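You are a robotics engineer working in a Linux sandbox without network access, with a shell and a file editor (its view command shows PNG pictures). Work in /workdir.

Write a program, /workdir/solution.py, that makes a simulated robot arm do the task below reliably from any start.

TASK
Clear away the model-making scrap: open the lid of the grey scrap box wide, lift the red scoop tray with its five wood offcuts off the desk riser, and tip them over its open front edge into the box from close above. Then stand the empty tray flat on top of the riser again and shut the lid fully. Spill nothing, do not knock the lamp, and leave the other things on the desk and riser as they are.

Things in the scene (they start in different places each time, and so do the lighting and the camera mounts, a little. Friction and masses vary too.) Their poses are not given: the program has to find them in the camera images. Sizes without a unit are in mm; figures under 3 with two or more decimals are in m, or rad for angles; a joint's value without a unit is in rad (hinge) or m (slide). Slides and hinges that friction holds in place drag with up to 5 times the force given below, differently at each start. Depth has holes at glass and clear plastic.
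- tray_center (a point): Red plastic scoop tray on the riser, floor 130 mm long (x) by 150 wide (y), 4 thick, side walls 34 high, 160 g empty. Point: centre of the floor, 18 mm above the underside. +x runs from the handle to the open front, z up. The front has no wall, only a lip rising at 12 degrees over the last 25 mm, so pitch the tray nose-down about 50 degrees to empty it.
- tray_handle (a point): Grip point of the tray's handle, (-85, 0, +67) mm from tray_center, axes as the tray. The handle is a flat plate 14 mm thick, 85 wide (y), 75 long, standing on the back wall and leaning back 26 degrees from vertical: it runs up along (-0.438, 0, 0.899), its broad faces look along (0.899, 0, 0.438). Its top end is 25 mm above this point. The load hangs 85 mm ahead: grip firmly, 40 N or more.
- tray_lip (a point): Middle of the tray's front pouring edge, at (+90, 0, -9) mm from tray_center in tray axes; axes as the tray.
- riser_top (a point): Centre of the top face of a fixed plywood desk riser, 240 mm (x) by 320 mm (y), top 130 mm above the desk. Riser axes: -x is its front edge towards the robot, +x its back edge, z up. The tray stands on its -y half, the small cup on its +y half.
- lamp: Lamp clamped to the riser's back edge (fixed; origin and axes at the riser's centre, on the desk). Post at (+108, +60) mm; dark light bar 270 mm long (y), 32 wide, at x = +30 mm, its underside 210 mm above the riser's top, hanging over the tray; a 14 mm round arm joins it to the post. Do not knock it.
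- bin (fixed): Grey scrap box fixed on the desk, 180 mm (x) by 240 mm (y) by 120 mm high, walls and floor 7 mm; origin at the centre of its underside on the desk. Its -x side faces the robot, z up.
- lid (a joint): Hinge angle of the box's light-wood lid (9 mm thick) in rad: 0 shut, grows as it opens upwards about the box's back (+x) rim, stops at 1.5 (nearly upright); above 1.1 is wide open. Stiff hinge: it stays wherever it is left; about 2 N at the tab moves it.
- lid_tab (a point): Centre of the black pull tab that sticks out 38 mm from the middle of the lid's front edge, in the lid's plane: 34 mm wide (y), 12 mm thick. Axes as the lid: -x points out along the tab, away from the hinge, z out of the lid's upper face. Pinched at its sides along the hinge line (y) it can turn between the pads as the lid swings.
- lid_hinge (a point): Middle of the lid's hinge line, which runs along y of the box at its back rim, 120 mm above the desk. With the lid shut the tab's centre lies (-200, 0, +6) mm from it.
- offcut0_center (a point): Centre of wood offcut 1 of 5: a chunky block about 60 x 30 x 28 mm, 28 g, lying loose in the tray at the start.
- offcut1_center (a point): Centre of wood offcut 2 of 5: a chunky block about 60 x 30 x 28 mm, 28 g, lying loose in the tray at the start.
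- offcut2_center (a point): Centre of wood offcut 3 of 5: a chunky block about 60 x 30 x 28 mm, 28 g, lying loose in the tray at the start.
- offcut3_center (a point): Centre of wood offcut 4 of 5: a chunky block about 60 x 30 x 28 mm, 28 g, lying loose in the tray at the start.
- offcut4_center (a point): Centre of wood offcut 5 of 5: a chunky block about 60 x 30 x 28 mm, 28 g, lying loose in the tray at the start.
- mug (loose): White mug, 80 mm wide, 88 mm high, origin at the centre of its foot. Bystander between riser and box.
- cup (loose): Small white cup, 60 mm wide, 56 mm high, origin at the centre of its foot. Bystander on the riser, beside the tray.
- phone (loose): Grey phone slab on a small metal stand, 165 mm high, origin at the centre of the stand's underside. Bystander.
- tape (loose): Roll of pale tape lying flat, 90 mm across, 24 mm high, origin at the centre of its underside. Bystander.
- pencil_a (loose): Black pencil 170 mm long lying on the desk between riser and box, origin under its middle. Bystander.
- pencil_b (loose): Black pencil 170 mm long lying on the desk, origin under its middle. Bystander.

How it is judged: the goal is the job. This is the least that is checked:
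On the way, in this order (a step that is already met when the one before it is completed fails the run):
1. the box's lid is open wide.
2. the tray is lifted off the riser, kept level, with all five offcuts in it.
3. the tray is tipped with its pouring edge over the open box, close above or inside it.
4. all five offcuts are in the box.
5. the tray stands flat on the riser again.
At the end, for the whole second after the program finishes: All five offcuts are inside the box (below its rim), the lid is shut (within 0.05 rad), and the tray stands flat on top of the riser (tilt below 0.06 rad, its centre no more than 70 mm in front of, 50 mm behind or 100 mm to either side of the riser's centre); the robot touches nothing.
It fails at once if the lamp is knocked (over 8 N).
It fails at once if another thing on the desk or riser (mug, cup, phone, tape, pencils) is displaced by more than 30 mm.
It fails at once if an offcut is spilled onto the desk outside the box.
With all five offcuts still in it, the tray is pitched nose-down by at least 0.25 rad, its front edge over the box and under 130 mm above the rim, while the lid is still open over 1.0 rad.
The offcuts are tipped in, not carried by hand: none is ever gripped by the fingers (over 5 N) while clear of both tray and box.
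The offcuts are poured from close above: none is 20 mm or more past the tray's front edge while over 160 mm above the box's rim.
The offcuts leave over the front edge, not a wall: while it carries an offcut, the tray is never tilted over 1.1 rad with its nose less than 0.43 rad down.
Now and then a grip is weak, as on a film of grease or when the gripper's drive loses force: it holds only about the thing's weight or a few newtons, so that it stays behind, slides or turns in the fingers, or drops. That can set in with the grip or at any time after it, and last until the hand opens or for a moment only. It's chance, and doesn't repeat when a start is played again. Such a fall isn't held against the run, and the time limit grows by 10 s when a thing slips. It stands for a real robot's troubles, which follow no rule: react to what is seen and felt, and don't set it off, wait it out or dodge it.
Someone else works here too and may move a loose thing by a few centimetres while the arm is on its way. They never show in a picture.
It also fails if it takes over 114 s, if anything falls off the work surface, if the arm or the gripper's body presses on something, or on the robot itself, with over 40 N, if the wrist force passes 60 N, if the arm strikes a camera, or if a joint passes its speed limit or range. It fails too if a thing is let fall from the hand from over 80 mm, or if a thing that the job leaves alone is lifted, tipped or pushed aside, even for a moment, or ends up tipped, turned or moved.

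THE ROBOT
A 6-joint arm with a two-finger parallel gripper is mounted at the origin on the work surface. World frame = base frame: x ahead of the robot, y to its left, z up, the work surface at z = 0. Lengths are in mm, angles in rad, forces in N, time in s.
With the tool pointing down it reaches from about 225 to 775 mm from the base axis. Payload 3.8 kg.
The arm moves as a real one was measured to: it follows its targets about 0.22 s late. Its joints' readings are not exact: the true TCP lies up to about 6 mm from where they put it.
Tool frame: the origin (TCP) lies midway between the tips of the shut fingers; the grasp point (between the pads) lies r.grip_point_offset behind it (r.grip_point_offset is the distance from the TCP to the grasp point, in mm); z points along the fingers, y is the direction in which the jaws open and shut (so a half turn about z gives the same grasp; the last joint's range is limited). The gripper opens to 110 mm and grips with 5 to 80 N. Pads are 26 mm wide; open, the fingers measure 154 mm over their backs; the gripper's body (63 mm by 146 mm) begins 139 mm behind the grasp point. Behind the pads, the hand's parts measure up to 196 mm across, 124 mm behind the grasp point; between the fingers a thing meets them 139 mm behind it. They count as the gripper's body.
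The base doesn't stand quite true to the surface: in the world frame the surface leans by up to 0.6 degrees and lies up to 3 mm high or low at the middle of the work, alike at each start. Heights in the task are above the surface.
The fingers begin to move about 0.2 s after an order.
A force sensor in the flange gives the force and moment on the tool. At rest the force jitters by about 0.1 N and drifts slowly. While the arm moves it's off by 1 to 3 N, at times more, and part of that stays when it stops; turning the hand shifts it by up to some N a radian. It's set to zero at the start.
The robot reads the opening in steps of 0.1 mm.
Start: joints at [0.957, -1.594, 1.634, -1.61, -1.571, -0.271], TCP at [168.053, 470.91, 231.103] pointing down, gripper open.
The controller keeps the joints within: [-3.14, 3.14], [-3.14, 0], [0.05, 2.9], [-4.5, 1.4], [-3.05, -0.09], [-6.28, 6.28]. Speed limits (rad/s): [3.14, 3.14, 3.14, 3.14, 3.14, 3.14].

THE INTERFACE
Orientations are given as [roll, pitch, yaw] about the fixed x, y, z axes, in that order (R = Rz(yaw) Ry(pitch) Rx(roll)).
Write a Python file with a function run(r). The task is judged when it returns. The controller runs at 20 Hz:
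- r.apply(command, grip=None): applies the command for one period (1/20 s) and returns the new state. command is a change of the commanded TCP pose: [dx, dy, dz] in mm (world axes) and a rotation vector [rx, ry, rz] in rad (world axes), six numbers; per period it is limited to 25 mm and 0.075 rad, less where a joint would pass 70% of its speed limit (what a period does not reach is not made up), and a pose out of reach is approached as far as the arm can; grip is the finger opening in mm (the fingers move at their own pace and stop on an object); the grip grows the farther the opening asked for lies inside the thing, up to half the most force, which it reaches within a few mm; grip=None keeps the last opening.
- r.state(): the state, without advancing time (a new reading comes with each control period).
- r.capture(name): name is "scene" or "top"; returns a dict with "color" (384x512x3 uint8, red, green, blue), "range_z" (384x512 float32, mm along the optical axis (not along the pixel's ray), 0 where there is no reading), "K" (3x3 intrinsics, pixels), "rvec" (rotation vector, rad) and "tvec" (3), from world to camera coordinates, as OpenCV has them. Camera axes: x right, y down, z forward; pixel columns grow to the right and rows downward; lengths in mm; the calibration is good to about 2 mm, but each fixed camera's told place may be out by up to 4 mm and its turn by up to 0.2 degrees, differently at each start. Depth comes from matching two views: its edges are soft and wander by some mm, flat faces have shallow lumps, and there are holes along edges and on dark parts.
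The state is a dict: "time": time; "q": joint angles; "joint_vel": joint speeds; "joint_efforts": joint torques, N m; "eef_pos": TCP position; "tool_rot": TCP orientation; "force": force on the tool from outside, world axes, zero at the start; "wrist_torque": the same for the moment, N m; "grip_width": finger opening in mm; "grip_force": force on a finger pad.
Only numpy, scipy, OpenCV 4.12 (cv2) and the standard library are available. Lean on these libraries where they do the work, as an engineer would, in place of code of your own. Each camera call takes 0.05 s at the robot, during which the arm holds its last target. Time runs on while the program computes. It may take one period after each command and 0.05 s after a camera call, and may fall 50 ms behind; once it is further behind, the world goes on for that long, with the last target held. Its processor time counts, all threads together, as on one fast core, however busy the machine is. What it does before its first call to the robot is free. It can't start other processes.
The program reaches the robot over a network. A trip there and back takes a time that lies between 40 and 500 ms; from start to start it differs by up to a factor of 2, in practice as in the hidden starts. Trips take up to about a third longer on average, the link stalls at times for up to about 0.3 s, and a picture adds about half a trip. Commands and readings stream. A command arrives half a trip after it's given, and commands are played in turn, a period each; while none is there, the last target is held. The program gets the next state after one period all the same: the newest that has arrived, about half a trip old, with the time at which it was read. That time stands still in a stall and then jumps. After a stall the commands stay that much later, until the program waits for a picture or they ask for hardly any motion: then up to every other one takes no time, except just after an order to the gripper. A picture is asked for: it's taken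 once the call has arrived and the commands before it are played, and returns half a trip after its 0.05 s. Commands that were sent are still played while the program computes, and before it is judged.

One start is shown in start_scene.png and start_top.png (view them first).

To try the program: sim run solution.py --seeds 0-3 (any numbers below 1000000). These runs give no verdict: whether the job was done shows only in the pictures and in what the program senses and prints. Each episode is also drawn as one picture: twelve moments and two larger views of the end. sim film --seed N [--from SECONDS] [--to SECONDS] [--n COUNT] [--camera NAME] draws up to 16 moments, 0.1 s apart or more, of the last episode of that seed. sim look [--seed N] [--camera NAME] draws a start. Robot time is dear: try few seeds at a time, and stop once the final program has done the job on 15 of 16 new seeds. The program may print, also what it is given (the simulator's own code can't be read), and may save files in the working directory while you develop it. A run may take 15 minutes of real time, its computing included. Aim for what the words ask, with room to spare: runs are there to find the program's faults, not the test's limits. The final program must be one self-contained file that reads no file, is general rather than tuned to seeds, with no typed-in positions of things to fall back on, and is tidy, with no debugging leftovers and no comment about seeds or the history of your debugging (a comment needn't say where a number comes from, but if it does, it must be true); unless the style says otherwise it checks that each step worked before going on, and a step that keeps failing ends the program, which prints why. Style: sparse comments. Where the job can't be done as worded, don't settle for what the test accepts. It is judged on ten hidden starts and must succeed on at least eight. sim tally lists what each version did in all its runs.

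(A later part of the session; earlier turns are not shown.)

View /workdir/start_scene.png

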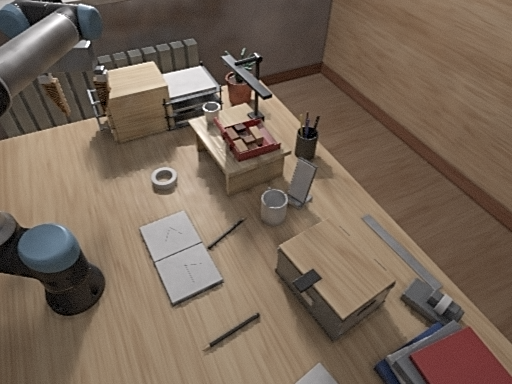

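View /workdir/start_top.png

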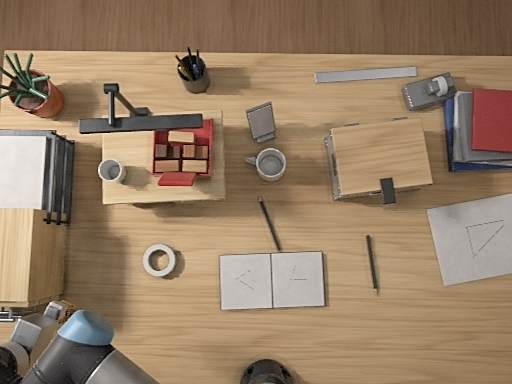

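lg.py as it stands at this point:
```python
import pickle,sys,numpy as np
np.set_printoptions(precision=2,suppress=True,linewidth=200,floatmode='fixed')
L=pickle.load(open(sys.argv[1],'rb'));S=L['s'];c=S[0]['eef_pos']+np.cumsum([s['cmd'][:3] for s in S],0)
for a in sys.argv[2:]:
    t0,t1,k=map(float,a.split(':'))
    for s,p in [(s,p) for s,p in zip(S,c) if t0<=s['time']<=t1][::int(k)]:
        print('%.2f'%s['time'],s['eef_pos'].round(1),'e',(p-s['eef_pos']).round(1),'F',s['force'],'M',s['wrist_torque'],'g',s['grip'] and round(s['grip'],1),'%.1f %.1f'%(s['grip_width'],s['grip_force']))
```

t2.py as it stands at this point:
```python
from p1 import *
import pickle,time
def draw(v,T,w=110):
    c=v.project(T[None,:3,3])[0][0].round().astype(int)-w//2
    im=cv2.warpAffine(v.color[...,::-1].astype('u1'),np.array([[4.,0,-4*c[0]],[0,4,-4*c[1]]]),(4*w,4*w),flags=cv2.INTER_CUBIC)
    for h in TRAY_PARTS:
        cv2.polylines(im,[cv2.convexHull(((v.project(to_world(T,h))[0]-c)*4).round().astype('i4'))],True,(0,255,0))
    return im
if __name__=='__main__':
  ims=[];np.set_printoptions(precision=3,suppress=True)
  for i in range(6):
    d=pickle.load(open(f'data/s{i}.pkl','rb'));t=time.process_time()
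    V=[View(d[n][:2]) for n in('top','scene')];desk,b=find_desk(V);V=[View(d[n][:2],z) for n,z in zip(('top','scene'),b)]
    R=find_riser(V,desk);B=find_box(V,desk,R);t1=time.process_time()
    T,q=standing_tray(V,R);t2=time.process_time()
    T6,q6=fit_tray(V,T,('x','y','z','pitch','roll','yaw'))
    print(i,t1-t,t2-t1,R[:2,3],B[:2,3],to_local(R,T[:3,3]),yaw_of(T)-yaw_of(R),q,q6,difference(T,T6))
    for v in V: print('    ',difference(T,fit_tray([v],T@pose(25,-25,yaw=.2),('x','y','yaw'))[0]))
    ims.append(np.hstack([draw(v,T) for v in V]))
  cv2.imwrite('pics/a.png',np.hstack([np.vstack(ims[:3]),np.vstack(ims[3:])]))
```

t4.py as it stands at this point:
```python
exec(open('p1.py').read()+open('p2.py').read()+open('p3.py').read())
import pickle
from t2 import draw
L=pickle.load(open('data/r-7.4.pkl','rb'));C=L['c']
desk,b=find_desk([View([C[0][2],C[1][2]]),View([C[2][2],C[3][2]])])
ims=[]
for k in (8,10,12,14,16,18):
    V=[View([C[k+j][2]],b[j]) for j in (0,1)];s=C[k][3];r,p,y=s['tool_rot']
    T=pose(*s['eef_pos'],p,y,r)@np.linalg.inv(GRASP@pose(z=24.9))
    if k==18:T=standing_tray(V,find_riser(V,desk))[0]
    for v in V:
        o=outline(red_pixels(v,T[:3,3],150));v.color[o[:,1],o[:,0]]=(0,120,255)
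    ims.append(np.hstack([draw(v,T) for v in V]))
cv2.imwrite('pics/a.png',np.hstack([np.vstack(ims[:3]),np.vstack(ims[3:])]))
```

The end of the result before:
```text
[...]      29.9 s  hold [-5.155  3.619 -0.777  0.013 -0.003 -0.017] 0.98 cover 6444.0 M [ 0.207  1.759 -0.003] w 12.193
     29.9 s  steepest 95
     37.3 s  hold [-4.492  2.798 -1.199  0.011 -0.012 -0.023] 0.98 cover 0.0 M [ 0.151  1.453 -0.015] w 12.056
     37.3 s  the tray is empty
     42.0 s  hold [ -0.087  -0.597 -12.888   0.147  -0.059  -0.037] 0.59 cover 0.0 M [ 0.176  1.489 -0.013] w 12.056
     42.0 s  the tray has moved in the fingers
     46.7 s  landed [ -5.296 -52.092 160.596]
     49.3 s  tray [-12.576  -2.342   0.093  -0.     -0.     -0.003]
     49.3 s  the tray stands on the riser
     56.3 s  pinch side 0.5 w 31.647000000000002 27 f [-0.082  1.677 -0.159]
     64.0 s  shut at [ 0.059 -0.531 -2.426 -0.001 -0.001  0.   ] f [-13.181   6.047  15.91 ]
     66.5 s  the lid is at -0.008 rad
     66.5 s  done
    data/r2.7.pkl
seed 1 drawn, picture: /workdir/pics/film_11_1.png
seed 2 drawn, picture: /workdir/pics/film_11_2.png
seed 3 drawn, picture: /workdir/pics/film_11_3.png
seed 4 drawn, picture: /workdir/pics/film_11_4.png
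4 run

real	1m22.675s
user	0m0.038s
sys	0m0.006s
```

```bash
cd /workdir; python3 lg.py data/r5.7.pkl 37.5:45.5:3; cat > t4.py <<'E'
exec(open('p1.py').read()+open('p2.py').read()+open('p3.py').read())
import pickle,sys
from t2 import draw
ims=[]
for a in sys.argv[1:]:
  f,*ks=a.split(':')
  L=pickle.load(open(f'data/r{f}.pkl','rb'));C=L['c']
  desk,b=find_desk([View([C[0][2],C[1][2]]),View([C[2][2],C[3][2]])])
  for k in map(int,ks):
    V=[View([C[k+j][2]],b[j]) for j in (0,1)];s=C[k+1][3];r,p,y=s['tool_rot']
    T=pose(*s['eef_pos'],p,y,r)@np.linalg.inv(HANDLE @ DOWN @ pose(z=26.9, yaw=-np.pi / 2))
    for v in V:
        m=red_pixels(v,T[:3,3],150)
        if m.any(): o=outline(m);v.color[o[:,1],o[:,0]]=(0,120,255)
    ims.append(np.hstack([draw(v,T) for v in V]))
while len(ims)<6: ims.append(ims[0]*0)
cv2.imwrite('pics/a.png',np.hstack([np.vstack(ims[:3]),np.vstack(ims[3:])]))
E
python3 t4.py 13.3:10:12:16 -20.5:16 5.7:16 2.7:16
```

View /workdir/pics/a.png

```text
37.57 [487.60  99.90 285.40] e [17.00 97.30 -8.20] F [-1.34 -0.36 -1.57] M [ 0.06  1.42 -0.02] g None 12.1 40.0
37.71 [492.30 135.90 285.20] e [ 26.70  76.40 -25.60] F [-1.08 -0.18 -1.17] M [0.12 1.42 0.01] g None 12.1 40.0
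37.83 [497.40 165.30 283.10] e [ 35.30  50.60 -42.40] F [-0.52 -0.38 -1.40] M [0.22 1.42 0.04] g None 12.1 40.0
38.00 [508.40 195.00 272.60] e [ 31.40  21.10 -41.90] F [-1.10  0.62 -1.01] M [0.30 1.42 0.06] g None 12.1 40.0
38.17 [522.80 209.90 254.20] e [ 18.40   6.20 -25.30] F [-0.77 -0.56 -1.88] M [0.25 1.40 0.04] g None 12.1 40.0
38.29 [531.90 214.00 241.40] e [  9.30   2.10 -12.60] F [-0.63  0.23 -0.93] M [0.22 1.38 0.02] g None 12.1 40.0
38.47 [538.60 215.70 231.90] e [ 2.60  0.50 -3.00] F [-0.58 -0.75 -1.68] M [0.17 1.40 0.00] g None 12.1 40.0
38.61 [540.30 216.00 229.50] e [ 0.90  0.10 -0.70] F [-0.52 -0.10 -1.82] M [ 0.17  1.41 -0.00] g None 12.1 40.0
39.45 [541.10 216.10 228.60] e [0.10 0.00 0.30] F [-0.42  0.21 -1.21] M [ 0.17  1.40 -0.01] g None 12.1 40.0
40.29 [541.10 216.10 228.60] e [0.10 0.00 0.30] F [-0.47  0.12 -1.08] M [ 0.17  1.41 -0.01] g None 12.1 40.0
40.45 [541.10 216.10 228.60] e [ 0.10  0.00 -0.30] F [-0.47  0.17 -1.31] M [ 0.17  1.40 -0.01] g None 12.1 40.0
40.60 [541.10 216.10 228.60] e [ 0.10  0.00 -1.30] F [-0.63  0.35 -1.32] M [ 0.16  1.41 -0.02] g None 12.1 40.0
40.76 [541.10 216.10 228.30] e [ 0.10  0.00 -2.10] F [-1.31  0.25 -0.99] M [ 0.18  1.40 -0.00] g None 12.1 40.0
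40.90 [541.10 216.10 227.60] e [ 0.10  0.00 -2.50] F [-1.28  0.09 -1.76] M [ 0.17  1.41 -0.01] g None 12.1 40.0
41.04 [541.10 216.10 226.70] e [ 0.10  0.00 -2.60] F [-0.62 -0.49 -1.34] M [ 0.16  1.40 -0.01] g None 12.1 40.0
41.21 [541.10 216.10 225.60] e [ 0.10  0.00 -2.60] F [-0.46 -0.08 -1.63] M [ 0.17  1.41 -0.01] g None 12.1 40.0
41.36 [541.10 216.10 224.60] e [ 0.10  0.00 -2.60] F [ 0.19 -0.15 -2.00] M [ 0.18  1.40 -0.00] g None 12.1 40.0
41.50 [541.10 216.10 223.60] e [ 0.10  0.00 -2.70] F [-0.67  0.15 -2.13] M [ 0.17  1.41 -0.01] g None 12.1 40.0
41.65 [541.10 216.10 222.60] e [ 0.10  0.00 -2.70] F [-0.76  0.66 -1.41] M [ 0.16  1.41 -0.01] g None 12.1 40.0
41.81 [541.10 216.10 221.50] e [ 0.10  0.00 -2.60] F [-0.77 -0.11 -1.49] M [ 0.16  1.41 -0.01] g None 12.1 40.0
41.96 [541.10 216.10 220.40] e [ 0.10  0.00 -2.60] F [-1.12 -0.31 -0.99] M [ 0.16  1.42 -0.02] g None 12.1 40.0
42.09 [541.10 216.10 219.50] e [ 0.10  0.00 -2.80] F [-0.36 -0.53 -1.97] M [ 0.16  1.41 -0.02] g None 12.1 40.0
42.26 [541.10 216.10 218.30] e [ 0.10  0.00 -2.60] F [-1.02 -0.97 -2.14] M [ 0.16  1.42 -0.02] g None 12.1 40.0
42.38 [541.10 216.10 217.50] e [ 0.10  0.00 -2.80] F [-0.35  0.11 -2.04] M [ 0.17  1.41 -0.01] g None 12.1 40.0
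42.56 [541.10 216.10 216.20] e [ 0.10  0.00 -2.60] F [-0.23  0.49 -1.58] M [0.18 1.40 0.00] g None 12.1 40.0
42.69 [541.10 216.10 215.30] e [ 0.10  0.00 -2.80] F [-1.26  0.70 -1.34] M [ 0.17  1.41 -0.01] g None 12.1 40.0
42.86 [541.10 216.10 214.10] e [ 0.10  0.00 -2.60] F [-0.68  0.19 -2.16] M [ 0.17  1.41 -0.01] g None 12.1 40.0
43.01 [541.10 216.10 213.10] e [ 0.10  0.00 -2.60] F [-1.08  0.09 -2.30] M [ 0.17  1.42 -0.01] g None 12.1 40.0
43.16 [541.10 216.10 212.00] e [ 0.10  0.00 -2.60] F [-0.65  0.13 -1.10] M [ 0.17  1.41 -0.01] g None 12.1 40.0
43.31 [541.10 216.10 211.00] e [ 0.10  0.00 -2.60] F [-1.14  0.22 -0.54] M [ 0.17  1.41 -0.01] g None 12.1 40.0
43.44 [541.10 216.10 210.10] e [ 0.10  0.00 -2.80] F [-0.46 -0.48 -1.33] M [ 0.16  1.40 -0.01] g None 12.1 40.0
43.60 [541.10 216.10 209.00] e [ 0.10  0.00 -2.70] F [-0.79 -0.10 -1.30] M [ 0.16  1.41 -0.01] g None 12.1 40.0
43.76 [541.10 216.10 207.80] e [ 0.10  0.00 -2.60] F [-1.32  0.17 -1.62] M [ 0.17  1.41 -0.01] g None 12.1 40.0
43.91 [541.10 216.10 206.80] e [ 0.10  0.00 -2.60] F [-0.92  0.49 -1.64] M [ 0.17  1.41 -0.01] g None 12.1 40.0
44.04 [541.10 216.10 205.90] e [ 0.10  0.00 -0.70] F [-0.75 -0.10 -1.42] M [ 0.17  1.41 -0.01] g None 12.1 40.0
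44.20 [541.10 216.10 204.80] e [0.10 0.00 0.40] F [-1.17  0.27 -1.92] M [ 0.17  1.41 -0.02] g None 12.1 40.0
44.36 [541.10 216.10 204.20] e [0.20 0.00 0.90] F [-0.29  0.31 -1.16] M [ 0.16  1.41 -0.00] g None 12.1 40.0
44.48 [541.10 216.10 204.60] e [0.10 0.00 0.50] F [-0.53 -0.32 -1.51] M [ 0.16  1.32 -0.01] g None 13.8 6.0
44.62 [541.20 216.10 205.10] e [ 0.00 -0.00  0.10] F [-0.78  0.80 -0.47] M [ 0.14  1.13 -0.01] g None 46.3 0.0
44.80 [541.20 216.10 205.10] e [-1.40  0.20  2.90] F [-0.65  0.61 -0.37] M [ 0.14  1.14 -0.01] g None 49.9 0.0
44.95 [541.20 216.10 205.20] e [-8.20  0.90 17.10] F [-1.03  0.16 -0.54] M [ 0.14  1.13 -0.01] g None 50.0 0.0
45.08 [540.80 216.10 205.80] e [-17.50   2.00  36.50] F [-0.77 -0.12 -0.85] M [ 0.14  1.14 -0.01] g None 50.0 0.0
45.25 [537.40 216.50 212.80] e [-23.60   2.70  49.30] F [ 0.44  0.13 -1.38] M [ 0.15  1.12 -0.00] g None 50.0 0.0
45.38 [531.40 217.30 225.80] e [-23.70   2.60  49.20] F [ 0.40 -0.27 -0.49] M [ 0.14  1.13 -0.01] g None 50.0 0.0
```

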